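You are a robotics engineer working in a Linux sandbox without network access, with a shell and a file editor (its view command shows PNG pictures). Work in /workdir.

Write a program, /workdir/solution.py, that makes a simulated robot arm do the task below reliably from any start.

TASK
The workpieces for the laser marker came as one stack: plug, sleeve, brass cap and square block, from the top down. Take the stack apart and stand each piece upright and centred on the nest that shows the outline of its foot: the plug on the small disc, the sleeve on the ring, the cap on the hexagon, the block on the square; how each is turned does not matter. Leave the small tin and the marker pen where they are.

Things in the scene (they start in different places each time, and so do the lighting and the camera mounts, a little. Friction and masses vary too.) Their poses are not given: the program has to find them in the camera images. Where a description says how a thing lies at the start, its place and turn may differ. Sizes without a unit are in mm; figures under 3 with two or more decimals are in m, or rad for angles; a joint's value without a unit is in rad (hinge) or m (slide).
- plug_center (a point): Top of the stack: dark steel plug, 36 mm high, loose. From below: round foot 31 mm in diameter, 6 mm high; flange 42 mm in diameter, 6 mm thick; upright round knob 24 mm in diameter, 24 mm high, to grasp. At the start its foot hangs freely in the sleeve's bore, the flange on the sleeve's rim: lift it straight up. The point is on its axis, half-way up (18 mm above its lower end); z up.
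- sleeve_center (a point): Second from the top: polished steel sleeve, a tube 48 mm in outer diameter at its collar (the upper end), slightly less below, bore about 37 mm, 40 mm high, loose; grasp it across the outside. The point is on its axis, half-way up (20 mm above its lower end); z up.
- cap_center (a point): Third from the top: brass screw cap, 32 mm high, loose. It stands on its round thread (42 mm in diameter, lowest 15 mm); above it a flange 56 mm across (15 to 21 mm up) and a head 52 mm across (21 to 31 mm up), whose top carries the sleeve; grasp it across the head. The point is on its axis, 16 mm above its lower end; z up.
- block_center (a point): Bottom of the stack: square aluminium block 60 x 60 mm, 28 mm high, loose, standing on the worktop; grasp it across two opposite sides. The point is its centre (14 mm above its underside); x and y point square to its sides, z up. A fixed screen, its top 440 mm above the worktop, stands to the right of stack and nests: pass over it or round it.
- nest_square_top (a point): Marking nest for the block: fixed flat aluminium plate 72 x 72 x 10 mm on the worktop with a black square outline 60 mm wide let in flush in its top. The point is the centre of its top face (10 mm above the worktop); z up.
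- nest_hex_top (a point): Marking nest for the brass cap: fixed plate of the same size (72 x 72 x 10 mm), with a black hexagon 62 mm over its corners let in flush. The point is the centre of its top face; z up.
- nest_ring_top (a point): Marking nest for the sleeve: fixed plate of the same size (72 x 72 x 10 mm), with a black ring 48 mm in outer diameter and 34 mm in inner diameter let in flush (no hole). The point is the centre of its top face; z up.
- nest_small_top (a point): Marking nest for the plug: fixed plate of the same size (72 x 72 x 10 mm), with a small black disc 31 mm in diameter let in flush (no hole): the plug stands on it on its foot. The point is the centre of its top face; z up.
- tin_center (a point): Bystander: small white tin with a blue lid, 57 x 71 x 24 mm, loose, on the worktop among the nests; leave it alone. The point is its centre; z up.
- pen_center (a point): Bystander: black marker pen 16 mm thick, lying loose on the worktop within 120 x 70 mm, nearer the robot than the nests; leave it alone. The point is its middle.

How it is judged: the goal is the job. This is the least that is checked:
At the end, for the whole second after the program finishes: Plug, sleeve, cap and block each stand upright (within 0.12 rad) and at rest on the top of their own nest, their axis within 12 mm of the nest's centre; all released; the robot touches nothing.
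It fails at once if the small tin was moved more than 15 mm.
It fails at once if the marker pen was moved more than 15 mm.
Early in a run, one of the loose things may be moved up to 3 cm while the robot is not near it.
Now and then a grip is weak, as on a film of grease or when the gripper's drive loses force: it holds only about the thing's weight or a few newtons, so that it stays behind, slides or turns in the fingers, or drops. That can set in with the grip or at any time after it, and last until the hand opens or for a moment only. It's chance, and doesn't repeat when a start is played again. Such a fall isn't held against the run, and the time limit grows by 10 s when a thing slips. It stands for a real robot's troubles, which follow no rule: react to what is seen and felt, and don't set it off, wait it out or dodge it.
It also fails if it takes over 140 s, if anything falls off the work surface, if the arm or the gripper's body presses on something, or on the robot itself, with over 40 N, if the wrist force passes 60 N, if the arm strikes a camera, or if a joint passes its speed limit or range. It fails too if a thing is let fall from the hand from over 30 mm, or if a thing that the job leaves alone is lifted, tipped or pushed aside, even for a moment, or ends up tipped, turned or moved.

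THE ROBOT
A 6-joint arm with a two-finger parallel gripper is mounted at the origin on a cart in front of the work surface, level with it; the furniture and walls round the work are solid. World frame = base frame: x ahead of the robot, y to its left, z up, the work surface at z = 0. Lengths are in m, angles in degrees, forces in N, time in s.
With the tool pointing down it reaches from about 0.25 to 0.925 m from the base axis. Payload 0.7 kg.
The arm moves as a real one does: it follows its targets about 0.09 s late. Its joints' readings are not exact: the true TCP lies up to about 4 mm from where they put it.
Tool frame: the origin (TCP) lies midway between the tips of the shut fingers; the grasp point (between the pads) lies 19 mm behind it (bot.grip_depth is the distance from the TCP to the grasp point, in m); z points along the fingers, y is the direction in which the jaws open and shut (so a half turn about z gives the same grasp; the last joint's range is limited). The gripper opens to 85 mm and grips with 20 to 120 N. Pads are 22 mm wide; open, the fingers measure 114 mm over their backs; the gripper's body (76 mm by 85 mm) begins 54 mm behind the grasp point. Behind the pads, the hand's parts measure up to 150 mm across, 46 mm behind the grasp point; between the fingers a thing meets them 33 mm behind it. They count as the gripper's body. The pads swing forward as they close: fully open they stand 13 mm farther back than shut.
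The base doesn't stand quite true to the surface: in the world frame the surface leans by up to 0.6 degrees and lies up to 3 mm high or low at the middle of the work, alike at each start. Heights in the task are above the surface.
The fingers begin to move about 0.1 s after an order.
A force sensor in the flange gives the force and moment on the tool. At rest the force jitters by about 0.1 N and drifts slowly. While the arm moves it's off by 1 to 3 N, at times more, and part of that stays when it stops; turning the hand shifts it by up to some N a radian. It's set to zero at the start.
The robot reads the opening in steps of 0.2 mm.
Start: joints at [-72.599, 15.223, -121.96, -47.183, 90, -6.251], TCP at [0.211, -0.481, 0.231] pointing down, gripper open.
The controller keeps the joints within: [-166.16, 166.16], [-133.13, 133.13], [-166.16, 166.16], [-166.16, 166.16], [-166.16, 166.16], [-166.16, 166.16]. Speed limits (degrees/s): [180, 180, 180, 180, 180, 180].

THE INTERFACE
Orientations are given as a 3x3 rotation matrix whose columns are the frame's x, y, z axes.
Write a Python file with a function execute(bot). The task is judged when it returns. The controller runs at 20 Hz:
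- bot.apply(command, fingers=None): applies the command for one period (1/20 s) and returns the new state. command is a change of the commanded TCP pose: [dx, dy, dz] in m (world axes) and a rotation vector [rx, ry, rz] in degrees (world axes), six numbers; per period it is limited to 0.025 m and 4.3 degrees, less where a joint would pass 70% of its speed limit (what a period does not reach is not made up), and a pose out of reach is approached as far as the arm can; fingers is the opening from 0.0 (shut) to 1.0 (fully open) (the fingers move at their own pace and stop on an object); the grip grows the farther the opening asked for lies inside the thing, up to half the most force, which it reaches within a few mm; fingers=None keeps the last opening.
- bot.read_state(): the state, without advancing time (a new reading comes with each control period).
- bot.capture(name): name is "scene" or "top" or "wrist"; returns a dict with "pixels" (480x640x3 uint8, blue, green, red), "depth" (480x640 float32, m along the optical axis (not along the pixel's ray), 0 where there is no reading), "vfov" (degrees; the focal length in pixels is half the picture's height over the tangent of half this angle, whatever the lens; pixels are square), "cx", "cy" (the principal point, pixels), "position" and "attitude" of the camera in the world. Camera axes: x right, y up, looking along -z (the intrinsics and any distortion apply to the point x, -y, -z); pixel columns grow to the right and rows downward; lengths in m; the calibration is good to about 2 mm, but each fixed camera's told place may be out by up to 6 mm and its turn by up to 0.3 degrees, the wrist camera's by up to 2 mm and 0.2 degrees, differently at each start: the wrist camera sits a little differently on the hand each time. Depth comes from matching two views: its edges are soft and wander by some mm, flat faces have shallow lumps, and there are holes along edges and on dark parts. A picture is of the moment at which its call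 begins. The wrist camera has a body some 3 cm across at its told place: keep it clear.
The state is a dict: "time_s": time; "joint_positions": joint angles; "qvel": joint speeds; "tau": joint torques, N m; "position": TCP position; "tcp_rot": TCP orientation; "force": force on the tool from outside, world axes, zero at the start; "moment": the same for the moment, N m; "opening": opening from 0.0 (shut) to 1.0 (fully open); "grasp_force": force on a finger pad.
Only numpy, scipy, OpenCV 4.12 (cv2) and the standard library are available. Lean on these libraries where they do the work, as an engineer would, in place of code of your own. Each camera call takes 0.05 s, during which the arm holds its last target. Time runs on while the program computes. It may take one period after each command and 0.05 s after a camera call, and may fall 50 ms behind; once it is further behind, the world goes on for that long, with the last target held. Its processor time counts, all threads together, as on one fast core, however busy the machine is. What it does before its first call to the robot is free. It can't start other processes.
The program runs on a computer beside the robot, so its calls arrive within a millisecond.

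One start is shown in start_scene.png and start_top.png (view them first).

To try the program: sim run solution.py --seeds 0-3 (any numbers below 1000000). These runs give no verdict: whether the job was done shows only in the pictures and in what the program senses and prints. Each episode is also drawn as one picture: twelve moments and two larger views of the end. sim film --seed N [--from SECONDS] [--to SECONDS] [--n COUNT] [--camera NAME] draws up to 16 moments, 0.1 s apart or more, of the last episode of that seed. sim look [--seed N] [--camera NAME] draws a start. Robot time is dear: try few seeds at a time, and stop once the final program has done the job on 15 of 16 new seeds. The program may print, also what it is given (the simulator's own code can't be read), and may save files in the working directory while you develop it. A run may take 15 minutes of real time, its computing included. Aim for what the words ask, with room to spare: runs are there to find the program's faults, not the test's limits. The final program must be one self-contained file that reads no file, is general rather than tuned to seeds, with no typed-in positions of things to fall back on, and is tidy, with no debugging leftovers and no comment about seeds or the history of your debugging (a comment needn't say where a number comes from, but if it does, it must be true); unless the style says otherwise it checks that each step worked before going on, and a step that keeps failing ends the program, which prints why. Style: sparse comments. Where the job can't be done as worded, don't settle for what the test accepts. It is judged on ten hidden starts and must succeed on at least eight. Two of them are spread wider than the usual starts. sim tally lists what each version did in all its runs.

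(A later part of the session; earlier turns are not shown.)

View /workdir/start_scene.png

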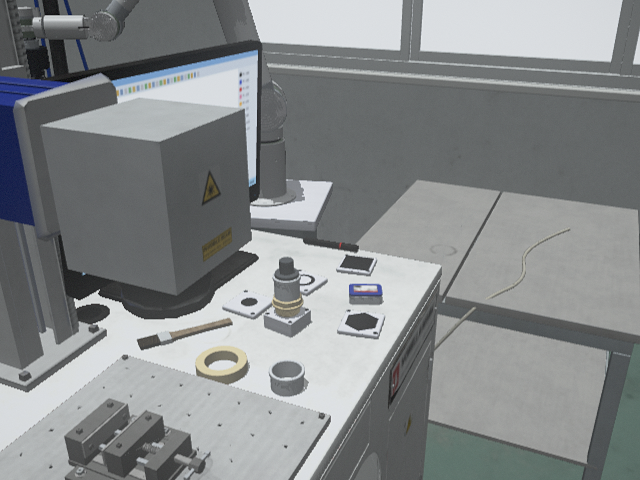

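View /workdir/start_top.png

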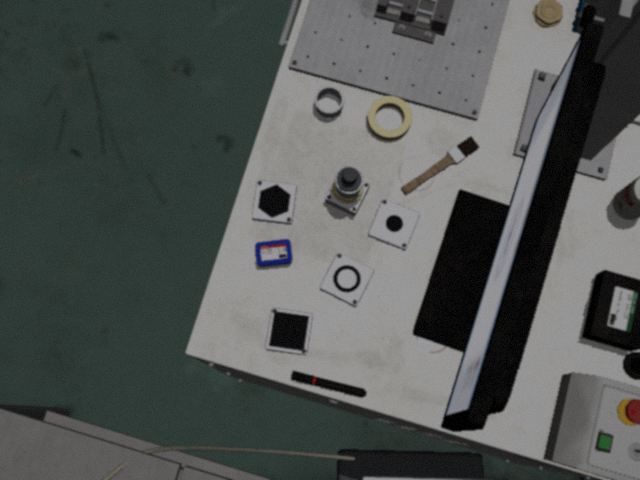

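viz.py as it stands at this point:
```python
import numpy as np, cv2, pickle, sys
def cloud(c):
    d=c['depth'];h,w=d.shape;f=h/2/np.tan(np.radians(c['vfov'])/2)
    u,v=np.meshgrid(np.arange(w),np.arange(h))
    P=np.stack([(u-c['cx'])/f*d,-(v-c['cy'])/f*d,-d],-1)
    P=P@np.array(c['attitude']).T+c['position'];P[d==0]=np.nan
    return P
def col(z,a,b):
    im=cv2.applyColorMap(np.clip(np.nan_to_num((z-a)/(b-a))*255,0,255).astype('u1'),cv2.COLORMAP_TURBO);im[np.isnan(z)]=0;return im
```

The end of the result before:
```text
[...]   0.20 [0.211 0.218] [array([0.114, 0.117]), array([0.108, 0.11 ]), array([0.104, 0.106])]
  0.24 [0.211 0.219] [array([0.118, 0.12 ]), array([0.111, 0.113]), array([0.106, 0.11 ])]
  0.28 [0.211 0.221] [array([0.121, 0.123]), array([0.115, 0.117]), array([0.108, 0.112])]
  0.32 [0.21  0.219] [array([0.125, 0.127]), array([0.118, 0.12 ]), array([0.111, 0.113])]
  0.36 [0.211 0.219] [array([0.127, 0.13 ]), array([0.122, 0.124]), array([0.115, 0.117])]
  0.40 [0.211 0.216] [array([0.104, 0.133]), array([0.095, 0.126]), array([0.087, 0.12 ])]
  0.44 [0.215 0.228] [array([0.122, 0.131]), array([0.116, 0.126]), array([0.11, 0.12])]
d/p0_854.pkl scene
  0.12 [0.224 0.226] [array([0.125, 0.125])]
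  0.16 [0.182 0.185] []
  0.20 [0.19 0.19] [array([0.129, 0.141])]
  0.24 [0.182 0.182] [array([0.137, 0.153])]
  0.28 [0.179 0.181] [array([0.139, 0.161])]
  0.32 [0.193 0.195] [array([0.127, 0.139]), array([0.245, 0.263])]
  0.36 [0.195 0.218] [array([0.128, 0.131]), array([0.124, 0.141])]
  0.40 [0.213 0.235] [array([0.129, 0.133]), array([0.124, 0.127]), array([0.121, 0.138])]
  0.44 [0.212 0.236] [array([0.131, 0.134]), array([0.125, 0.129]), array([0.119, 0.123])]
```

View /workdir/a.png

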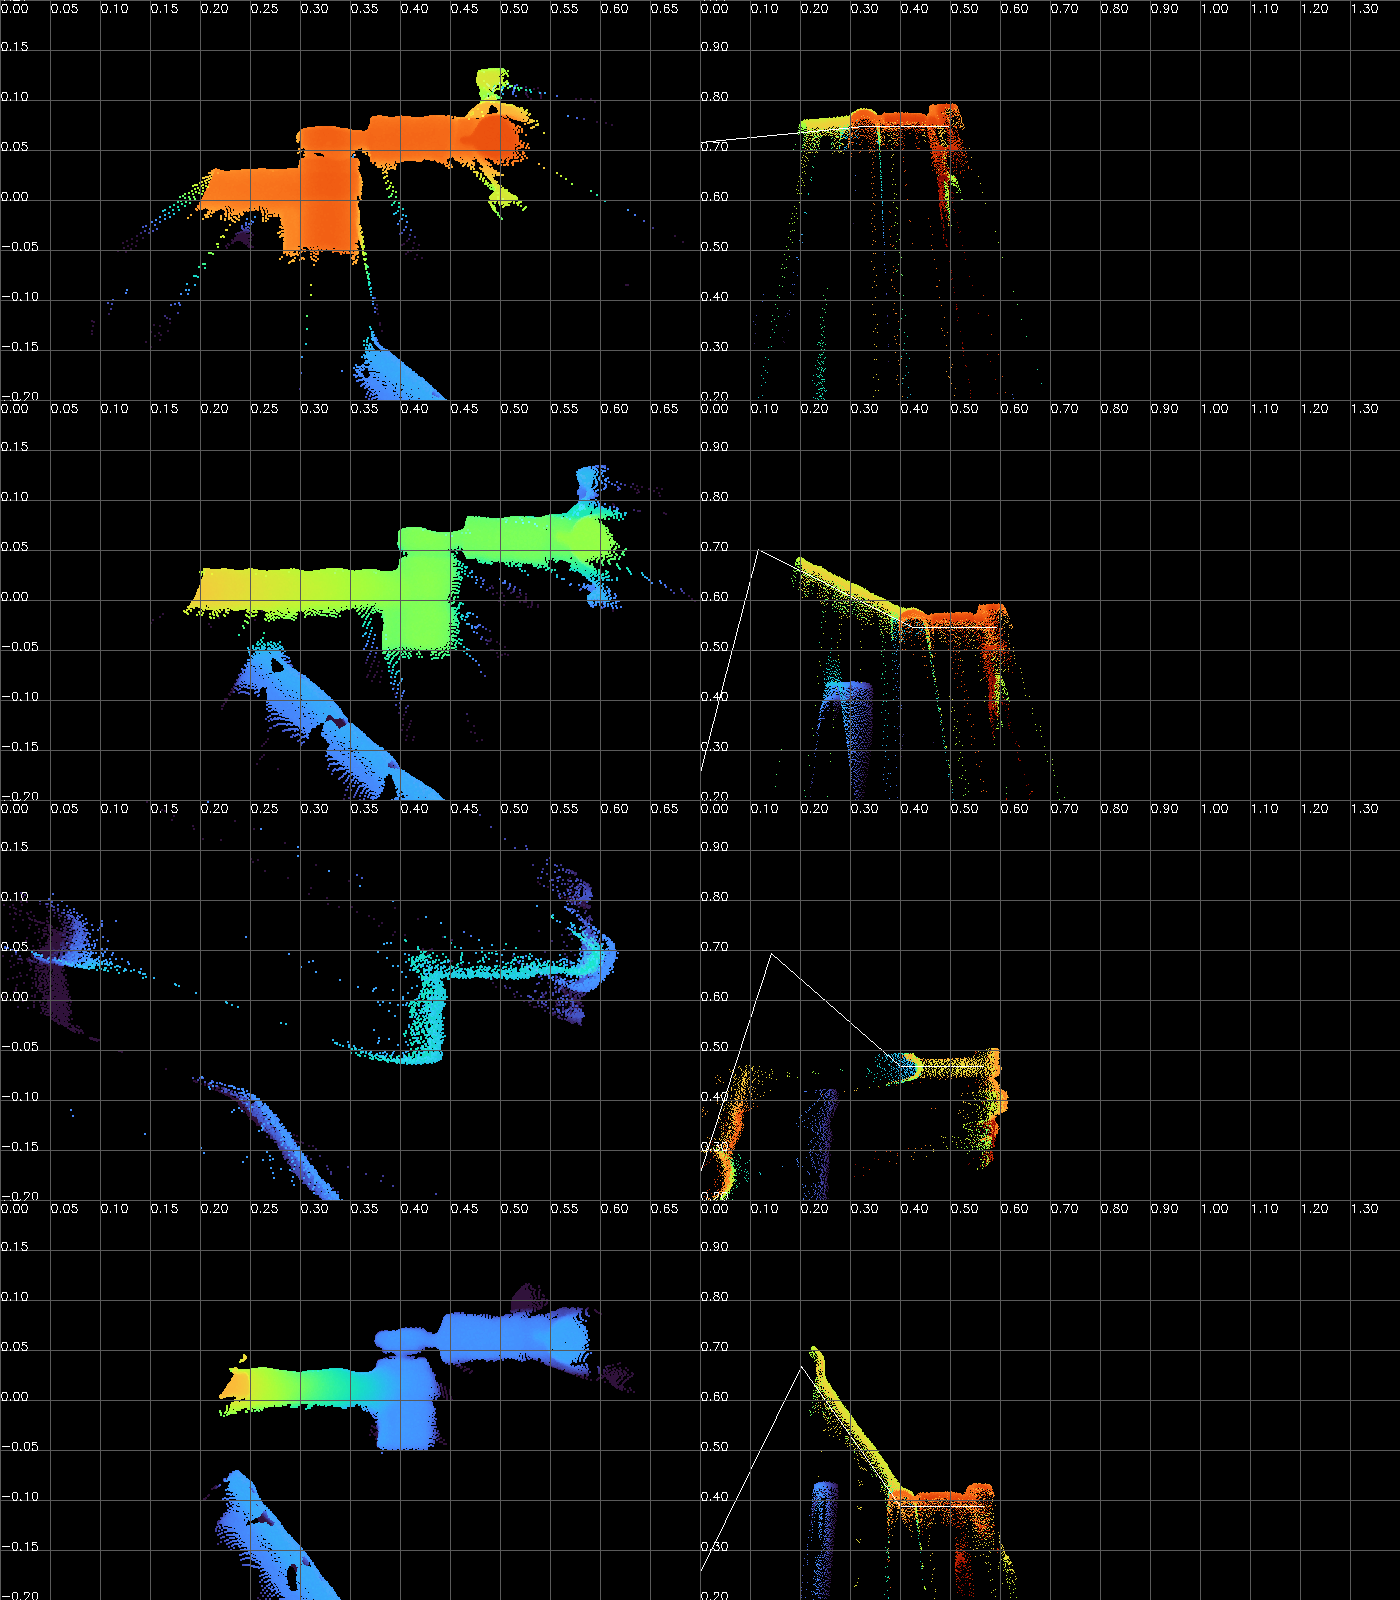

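```bash
cd /workdir; cat > probe3.py <<'E'
import pickle, os, time
def execute(bot):
    c=bot.capture('top')
    pickle.dump(c,open(f'/workdir/d/t_{abs(c["position"][1]):.5f}.pkl','wb')); print(f'{c["position"][1]:.5f}')
E
sim run probe3.py --seeds 2-13 | grep -v peaks | tr '\n' ' '
cat > v4.py <<'E'
from viz import *
import glob
cs=[pickle.load(open(f,'rb')) for f in sorted(glob.glob('d/t_*'))]
def ortho(c,z,res=.001):
    x,y=np.meshgrid(np.arange(.85,.25,-res),np.arange(.5,0,-res),indexing='ij')
    Q=(np.stack([x,y,0*x+z],-1)-c['position'])@c['attitude'];f=240/np.tan(np.radians(c['vfov'])/2)
    return cv2.remap(c['pixels'],(c['cx']+f*Q[...,0]/-Q[...,2]).astype('f4'),(c['cy']-f*Q[...,1]/-Q[...,2]).astype('f4'),1)
ims=[]
for c in cs:
    im=ortho(c,.01)
    for k in range(50,600,100):cv2.line(im,(0,k),(499,k),(0,200,0));cv2.putText(im,'%.1f'%(.85-k*.001),(0,k),0,.5,(255,255,255))
    for k in range(0,500,100):cv2.line(im,(k,0),(k,599),(0,200,0));cv2.putText(im,'%.1f'%(.5-k*.001),(k,14),0,.5,(255,255,255))
    ims.append(im)
cv2.imwrite('a.png',np.vstack([np.hstack(ims[i:i+4]) for i in(0,4,8)]))
E
python3 v4.py
```

View /workdir/a.png

```text
seed 2: ran (1.35 s)   printed:     0.25558 seed 3: ran (1.35 s)   printed:     0.25512 seed 4: ran (1.35 s)   printed:     0.26109 seed 5: ran (1.35 s)   printed:     0.26148 seed 6: ran (1.35 s)   printed:     0.24276 seed 7: ran (1.35 s)   printed:     0.27181 seed 8: ran (1.35 s)   printed:     0.26788 seed 9: ran (1.35 s)   printed:     0.25667 seed 10: ran (1.35 s)   printed:     0.25778 seed 11: ran (1.35 s)   printed:     0.25980 seed 12: ran (1.35 s)   printed:     0.25376 seed 13: ran (1.35 s)   printed:     0.24731 12 run
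```

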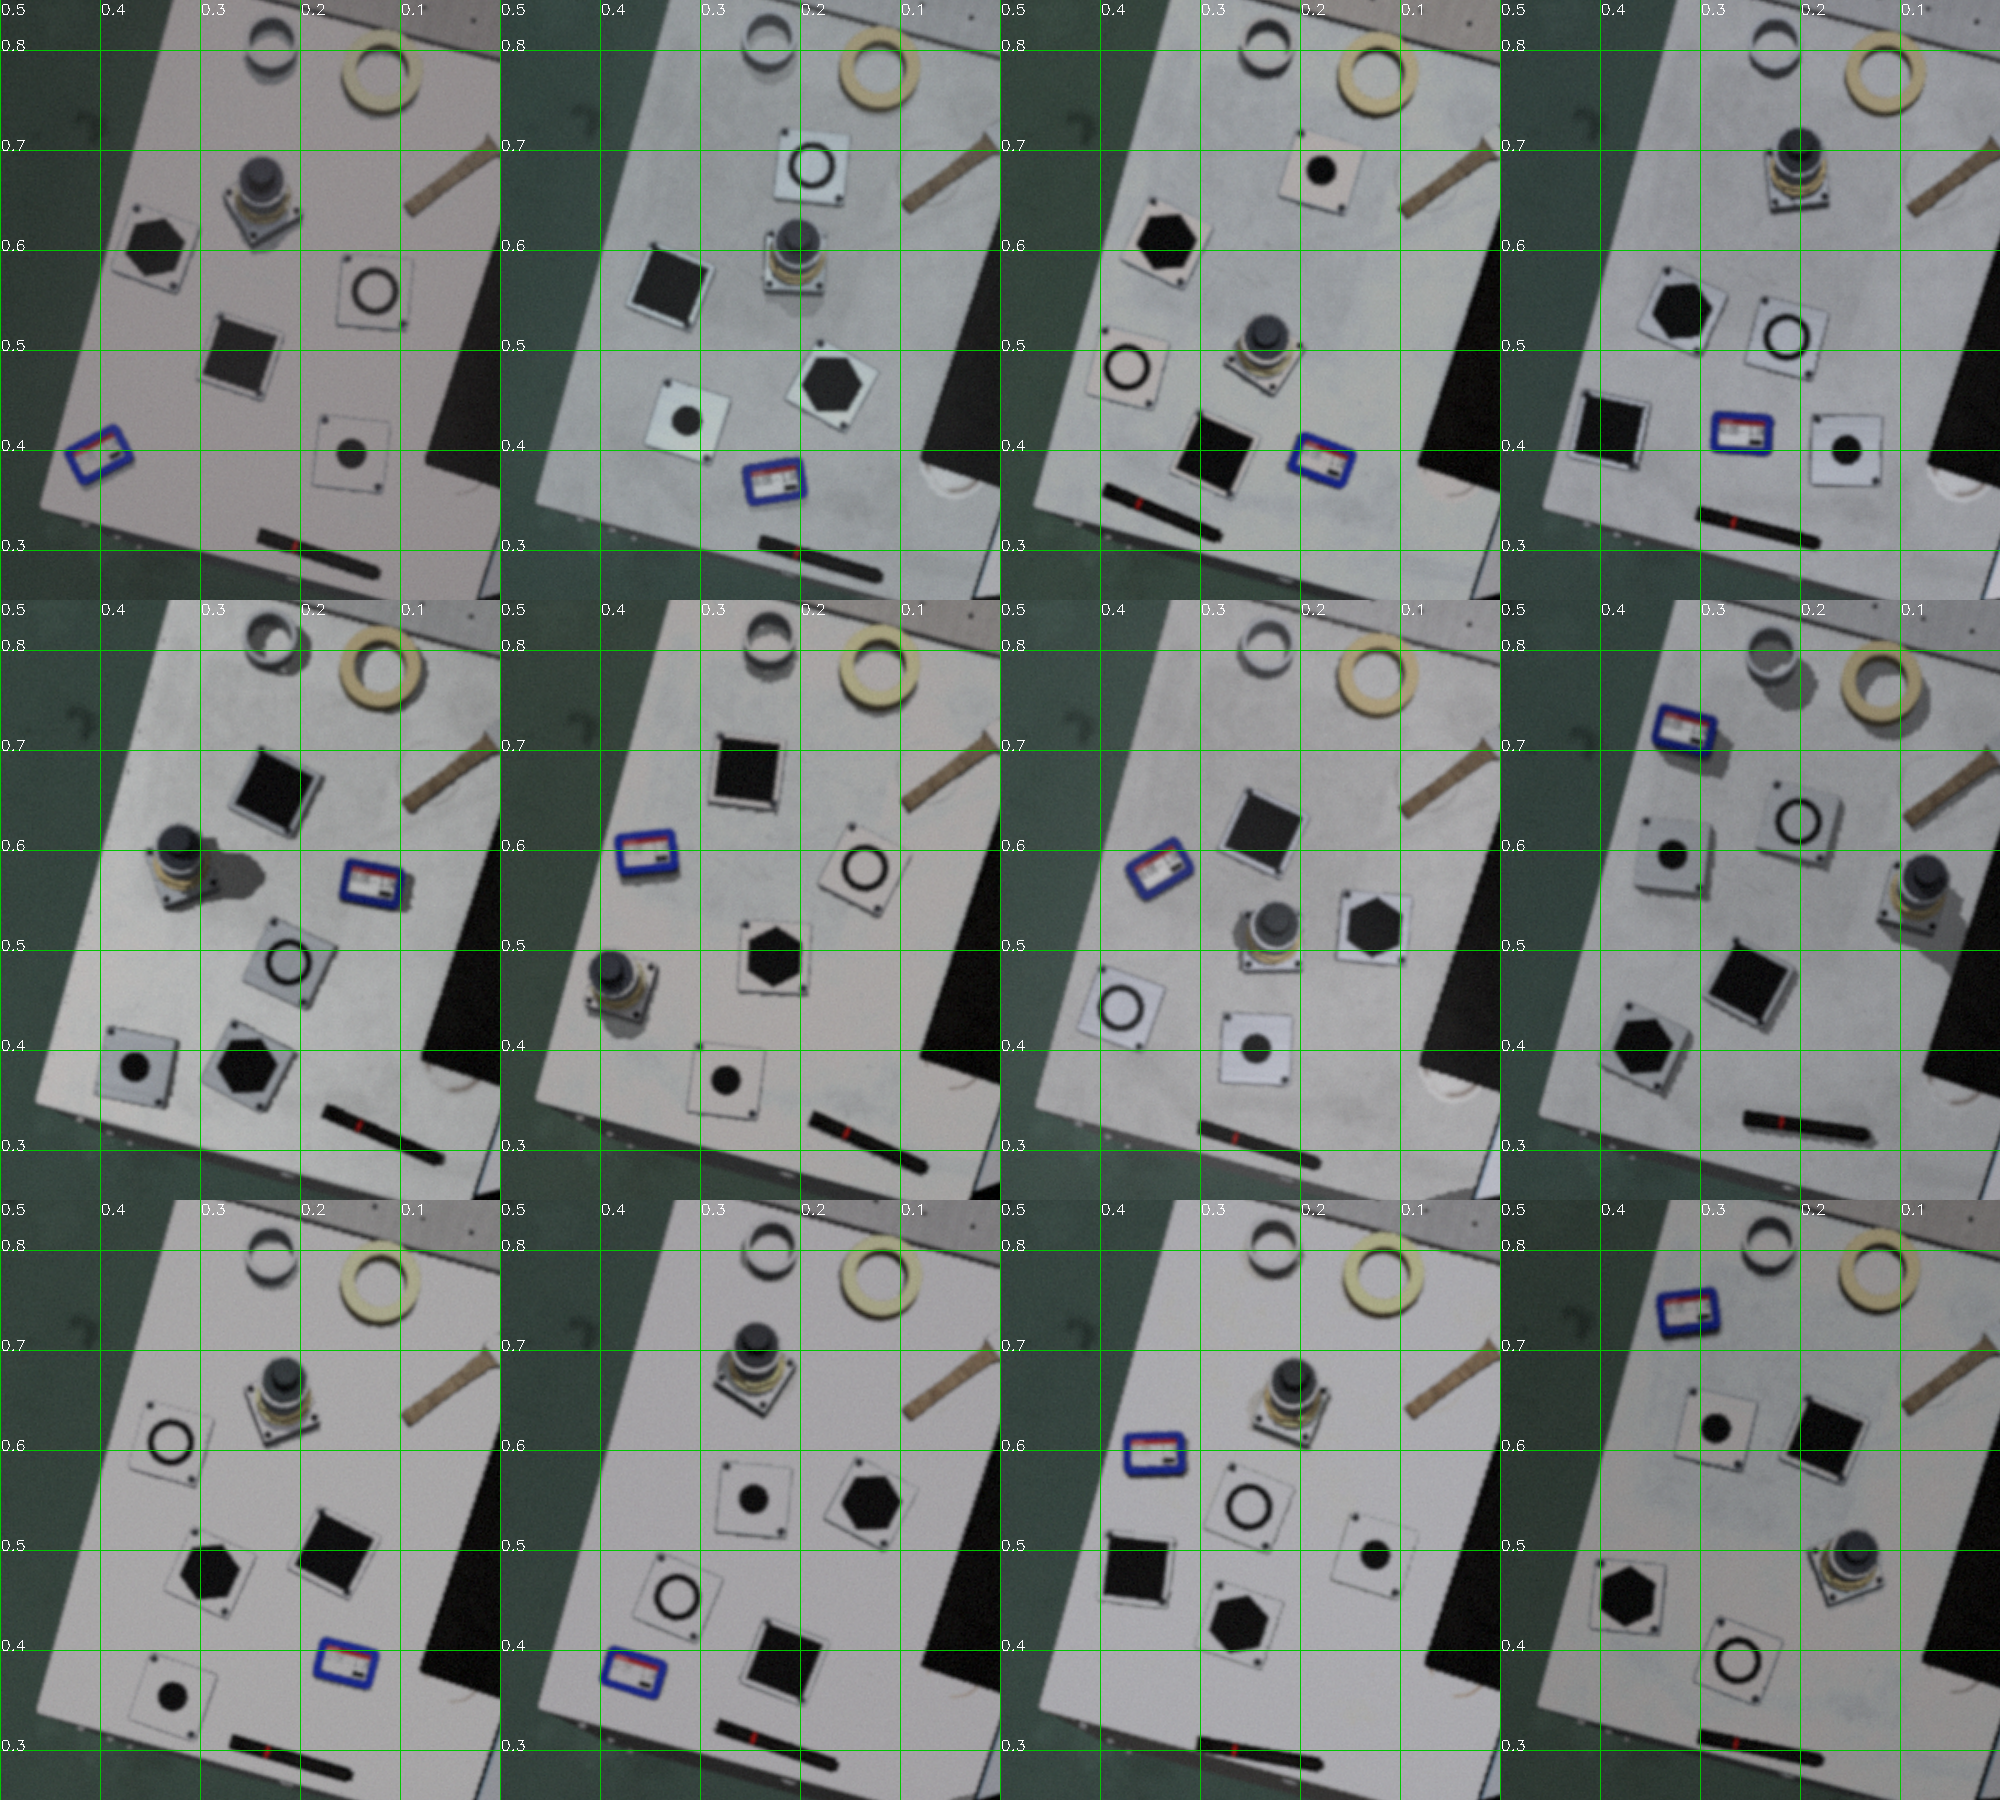

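```bash
cd /workdir; cat > v5.py <<'E'
from viz import *
log,caps=pickle.load(open('d/e_0.439.pkl','rb'))
S=[c for c in caps if c['name']=='scene']
ims=[]
for c in (S[0],S[1],S[3]):
    ims.append(cv2.resize(c['pixels'][0:220,200:420],None,fx=3,fy=3,interpolation=cv2.INTER_CUBIC))
    P=cloud(c).reshape(-1,3);P=P[np.isfinite(P[:,0])]
    q1,q2=np.radians(c['s']['joint_positions'][:2])
    A=P@np.array([[np.cos(q1),-np.sin(q1),0],[np.sin(q1),np.cos(q1),0],[0,0,1]])
    al=A[:,0]*np.sin(q2)+(A[:,2]-.2548)*np.cos(q2);pe=A[:,0]*np.cos(q2)-(A[:,2]-.2548)*np.sin(q2)
    print(np.degrees([q1,q2]))
    for a in np.arange(-.04,.3,.03):
        m=(abs(al-a)<.015)&(abs(pe)<.07)&(abs(A[:,1])<.15)
        if m.sum()>10:print(' %.2f'%a,m.sum(),np.percentile(A[m,1],[1,50,99]).round(3),np.percentile(pe[m],[50,95]).round(3))
cv2.imwrite('a.png',np.hstack(ims))
E
python3 v5.py; sim film --seed 1 --from 4.5 --to 22 --n 6 --camera top
```

View /workdir/a.png

```text
[23.3836823  -1.66109753]
 -0.04 272 [-0.013  0.024  0.076] [0.05  0.062]
 -0.01 363 [-0.007  0.035  0.084] [0.06  0.068]
 0.02 429 [-0.004  0.04   0.088] [0.05  0.065]
 0.05 263 [-0.004  0.054  0.098] [0.035 0.049]
 0.08 296 [0.041 0.064 0.102] [0.039 0.047]
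 0.11 311 [0.04  0.064 0.102] [0.038 0.046]
 0.14 328 [-0.045  0.063  0.104] [0.041 0.051]
 0.17 316 [0.04  0.062 0.103] [0.04  0.049]
 0.20 265 [0.041 0.064 0.108] [0.04  0.048]
[23.61017381 14.81177566]
 -0.04 186 [-0.009  0.016  0.094] [0.055 0.067]
 -0.01 287 [-0.007  0.035  0.081] [0.062 0.069]
 0.02 450 [-0.009  0.032  0.091] [0.054 0.067]
 0.05 447 [-0.013  0.033  0.089] [0.036 0.055]
 0.08 242 [0.04  0.059 0.085] [0.042 0.052]
 0.11 267 [0.041 0.062 0.101] [0.044 0.053]
 0.14 310 [0.042 0.065 0.107] [0.039 0.048]
 0.17 289 [0.041 0.065 0.107] [0.042 0.051]
 0.20 362 [0.038 0.064 0.12 ] [0.043 0.052]
 0.23 213 [0.039 0.065 0.104] [0.039 0.046]
[33.9911367 26.2385227]
 -0.04 122 [-0.017  0.014  0.076] [0.058 0.069]
 -0.01 240 [-0.022  0.022  0.075] [0.061 0.067]
 0.02 441 [-0.02   0.027  0.088] [0.055 0.066]
 0.05 500 [-0.021  0.024  0.07 ] [0.034 0.055]
 0.08 164 [-0.029  0.044  0.062] [0.036 0.062]
 0.11 117 [-0.125  0.041  0.048] [0.033 0.059]
 0.14 127 [-0.135  0.039  0.046] [0.027 0.052]
 0.17 194 [-0.127  0.041  0.072] [0.036 0.054]
 0.20 247 [-0.095  0.047  0.071] [0.042 0.059]
 0.23 216 [0.033 0.043 0.06 ] [0.035 0.052]
 0.26 53 [0.032 0.04  0.049] [0.034 0.062]
picture: /workdir/pics/part_0_1.png
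```

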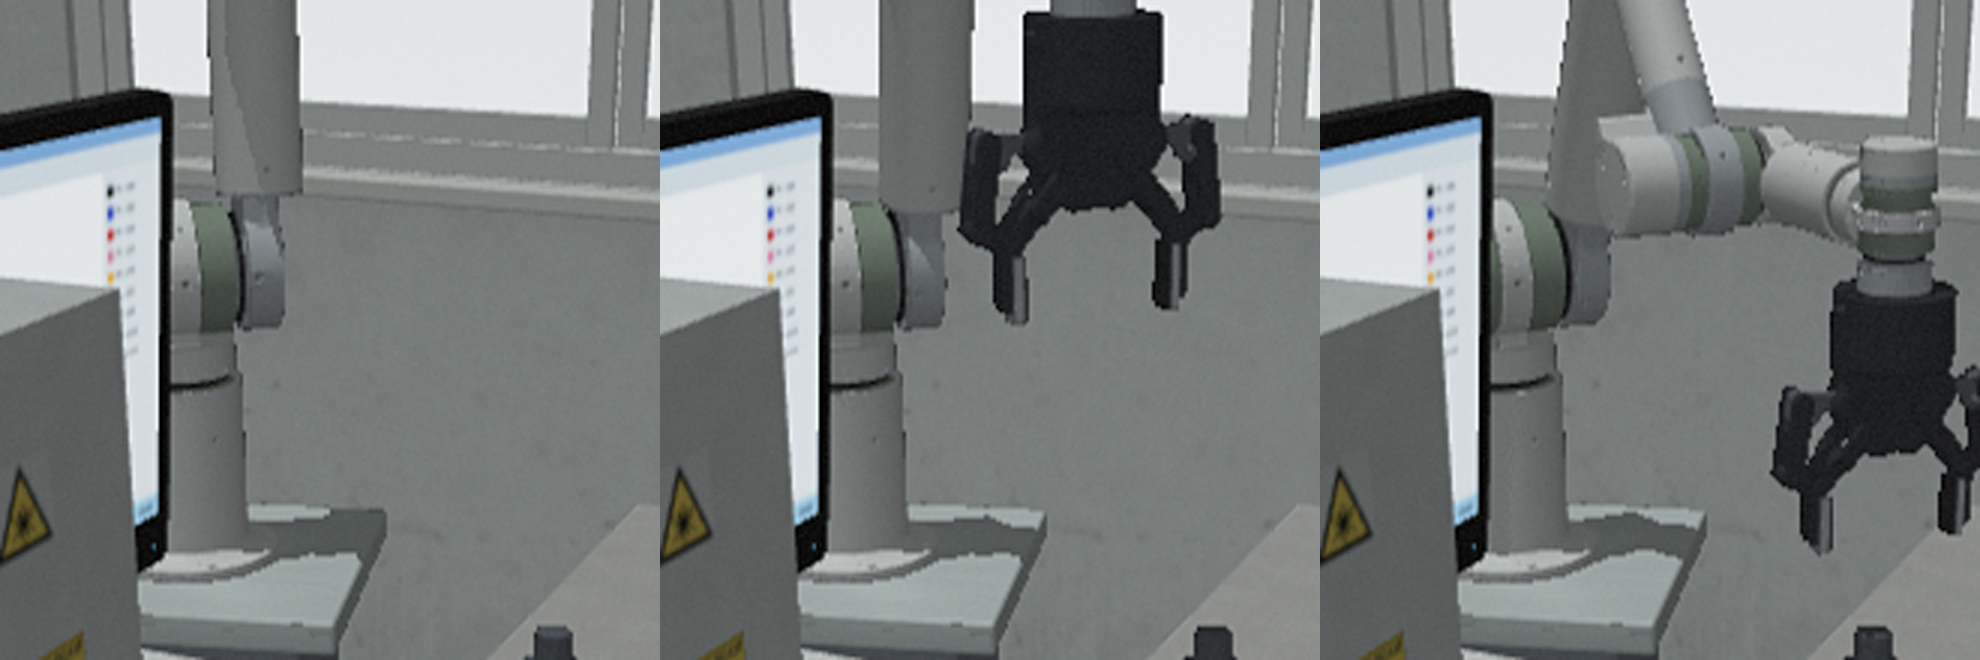

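```bash
cd /workdir; cat > v6.py <<'E'
import numpy as np
H,A2,A3,D5,D4,L=.2548,.4607,.3438,.1672,.0572,.2158
def arm(p,z):
    W=p-L*z;q1=np.arctan2(W[1],W[0])-np.arcsin(D4/np.hypot(*W[:2]))
    er=np.array([np.cos(q1),np.sin(q1),0]);el=np.array([-er[1],er[0],0]);ez=np.array([0,0,1.])
    d=np.cross(z,el);d/=np.linalg.norm(d);J=W-D5*d-D4*el;r,h=J@er,J[2]-H;D=np.hypot(r,h)
    if D>A2+A3-.02:return None
    q2=np.arctan2(r,h)-np.arccos((A2**2+D*D-A3**2)/(2*A2*D));S=H*ez;E=S+A2*(np.sin(q2)*er+np.cos(q2)*ez)
    f=(E-J)/A3
    return [(S+.07*el,E+.07*el,.037),(E+.07*el,E-.05*el,.045),(E+.012*el,J+.012*el,.025),(J+.06*el,J-.04*el,.036),(J+.03*f,J+.03*f-.04*el,.028),(J+D4*el,W,.03),(W,p-.08*z,.043)]
u=np.array([np.cos(-.28),np.sin(-.28),0]);n=np.array([-u[1],u[0],0])
def clr(p,z):
    C=arm(p,z)
    if C is None:return -1,0
    o=[]
    for a,b,r in C:
        P=np.linspace(a,b,25);U=P@u;N=P@n;Z=P[:,2]
        face=.131-(.44-Z)*.085-(U-.27)*.03
        d=np.stack([.205-U,np.maximum(N-face,face-.06-N),Z-.44],1)
        o.append((np.linalg.norm(np.maximum(d,0),axis=1)+np.minimum(d.max(1),0)-r).min())
    return min(o),np.argmin(o)
def zz(t,a):
    t,a=np.radians([t,a]);return -np.array([np.sin(t)*np.cos(a),np.sin(t)*np.sin(a),np.cos(t)])
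for x in(.36,.4,.45,.5,.55,.6,.65,.7,.74):
    row=''
    for y in(.3,.25,.2,.15,.12,.085):
        p=np.array([x,y,.02])
        if p@n<.21:continue
        c0=clr(p,zz(0,0));s='none'
        for t in range(0,50,5):
            ok=[a for a in range(-60,200,10) if clr(p,zz(t,a))[0]>.015]
            if ok:s=f'{t}@{ok[0]}..{ok[-1]}' if t else 'ok';break
        row+=f' | y{y}: {c0[0]*1000:4.0f}({c0[1]}) {s:12}'
    print(x,row)
for p in([.55,.085,.015],[.4,.15,.02],[.68,.18,.02],[.5,.125,.02]):
  print(p)
  for t in(10,20,30,35,40,45):print(t,[int(1000*clr(np.array(p),zz(t,a))[0]) for a in range(-15,150,15)])
E
python3 v6.py
```

```text
0.36  | y0.3:   47(3) ok           | y0.25:    3(3) 5@30..110    | y0.2:  -38(3) 20@30..100   | y0.15:  -42(4) 30@40..180   | y0.12:  -36(4) 30@160..160 
0.4  | y0.3:   61(3) ok           | y0.25:   18(3) ok           | y0.2:  -23(3) 15@30..100   | y0.15:  -62(3) 25@50..80    | y0.12:  -64(3) 35@40..90   
0.45  | y0.3:   78(3) ok           | y0.25:   35(3) ok           | y0.2:   -6(3) 10@20..110   | y0.15:  -44(3) 20@50..80    | y0.12:  -66(3) 30@40..90   
0.5  | y0.3:   70(0) ok           | y0.25:   53(3) ok           | y0.2:   12(3) 5@-10..140   | y0.15:  -27(3) 15@40..90    | y0.12:  -49(3) 25@40..100   | y0.085:  -65(3) 30@60..70   
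0.55  | y0.3:   61(0) ok           | y0.25:   45(0) ok           | y0.2:   28(0) ok           | y0.15:  -10(3) 10@40..100   | y0.12:  -33(3) 20@30..100   | y0.085:  -59(3) 25@60..80   
0.6  | y0.3:   52(0) ok           | y0.25:   36(0) ok           | y0.2:   20(0) ok           | y0.15:    4(0) 10@60..110   | y0.12:  -17(3) 20@70..110   | y0.085:  -43(3) 30@80..100  
0.65  | y0.3:   46(0) ok           | y0.25:   29(0) ok           | y0.2:   13(0) 5@40..170    | y0.15:   -4(0) 15@100..100  | y0.12:  -13(0) 25@90..130   | y0.085:  -27(3) 35@90..120  
0.7  | y0.3:   37(1) ok           | y0.25:   26(0) ok           | y0.2:   10(0) 5@70..140    | y0.15:   -7(0) 20@80..130   | y0.12:  -16(0) 30@70..120   | y0.085:  -27(0) 40@80..100  
0.74  | y0.3:   24(1) ok           | y0.25:   18(1) ok           | y0.2:    9(0) 10@50..160   | y0.15:   -7(0) 20@90..120   | y0.12:  -17(0) none         | y0.085:  -28(0) none        
[0.55, 0.085, 0.015]
10 [-55, -47, -41, -35, -31, -29, -28, -30, -34, -39, -45]
20 [-50, -35, -21, -10, -2, 1, 1, -2, -9, -19, -31]
30 [-44, -21, 0, 6, 13, 19, 22, 22, 14, 0, -16]
35 [-41, -14, -5, 3, 12, 21, 26, 27, 25, 9, -8]
40 [-37, -19, -11, 0, 11, 22, 29, 32, 33, 18, -1]
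45 [-33, -26, -15, -1, 11, 23, 32, 36, 40, 20, 7]
[0.4, 0.15, 0.02]
10 [-57, -49, -42, -36, -33, -31, -31, -33, -37, -43, -49]
20 [-50, -34, -20, -9, -1, 1, 1, -4, -12, -23, -36]
30 [-42, -18, 2, 20, 32, 37, 35, 26, 12, -4, -18]
35 [-37, -9, 15, 35, 49, 55, 53, 42, 25, 5, -9]
40 [-32, 0, 27, 50, 65, 72, 71, 58, 38, 14, 0]
45 [-27, 8, 39, 54, 67, 79, 87, 75, 51, 23, 8]
[0.68, 0.18, 0.02]
10 [-1, 1, 4, 7, 10, 13, 14, 16, 16, 16, 14]
20 [-4, 1, 6, 12, 17, 22, 25, 28, 29, 29, 27]
30 [-7, 0, 9, 16, 23, 31, 36, 39, 41, 35, 25]
35 [-7, 0, -2, 3, 14, 27, 37, 42, 42, 36, 26]
40 [-9, -20, -20, -7, 8, 23, 35, 43, 44, 38, 32]
45 [-30, -43, -23, -7, 6, 21, 35, 44, 46, 43, 42]
[0.5, 0.125, 0.02]
10 [-42, -34, -27, -21, -17, -15, -15, -17, -21, -26, -32]
20 [-36, -20, -6, 4, 12, 16, 15, 11, 3, -6, -19]
30 [-29, -5, 15, 31, 39, 45, 48, 40, 27, 12, -4]
35 [-25, 1, 20, 28, 38, 46, 52, 53, 39, 21, 2]
40 [-21, 5, 13, 24, 36, 46, 54, 57, 51, 30, 9]
45 [-16, -2, 7, 20, 34, 47, 57, 62, 62, 39, 17]
```

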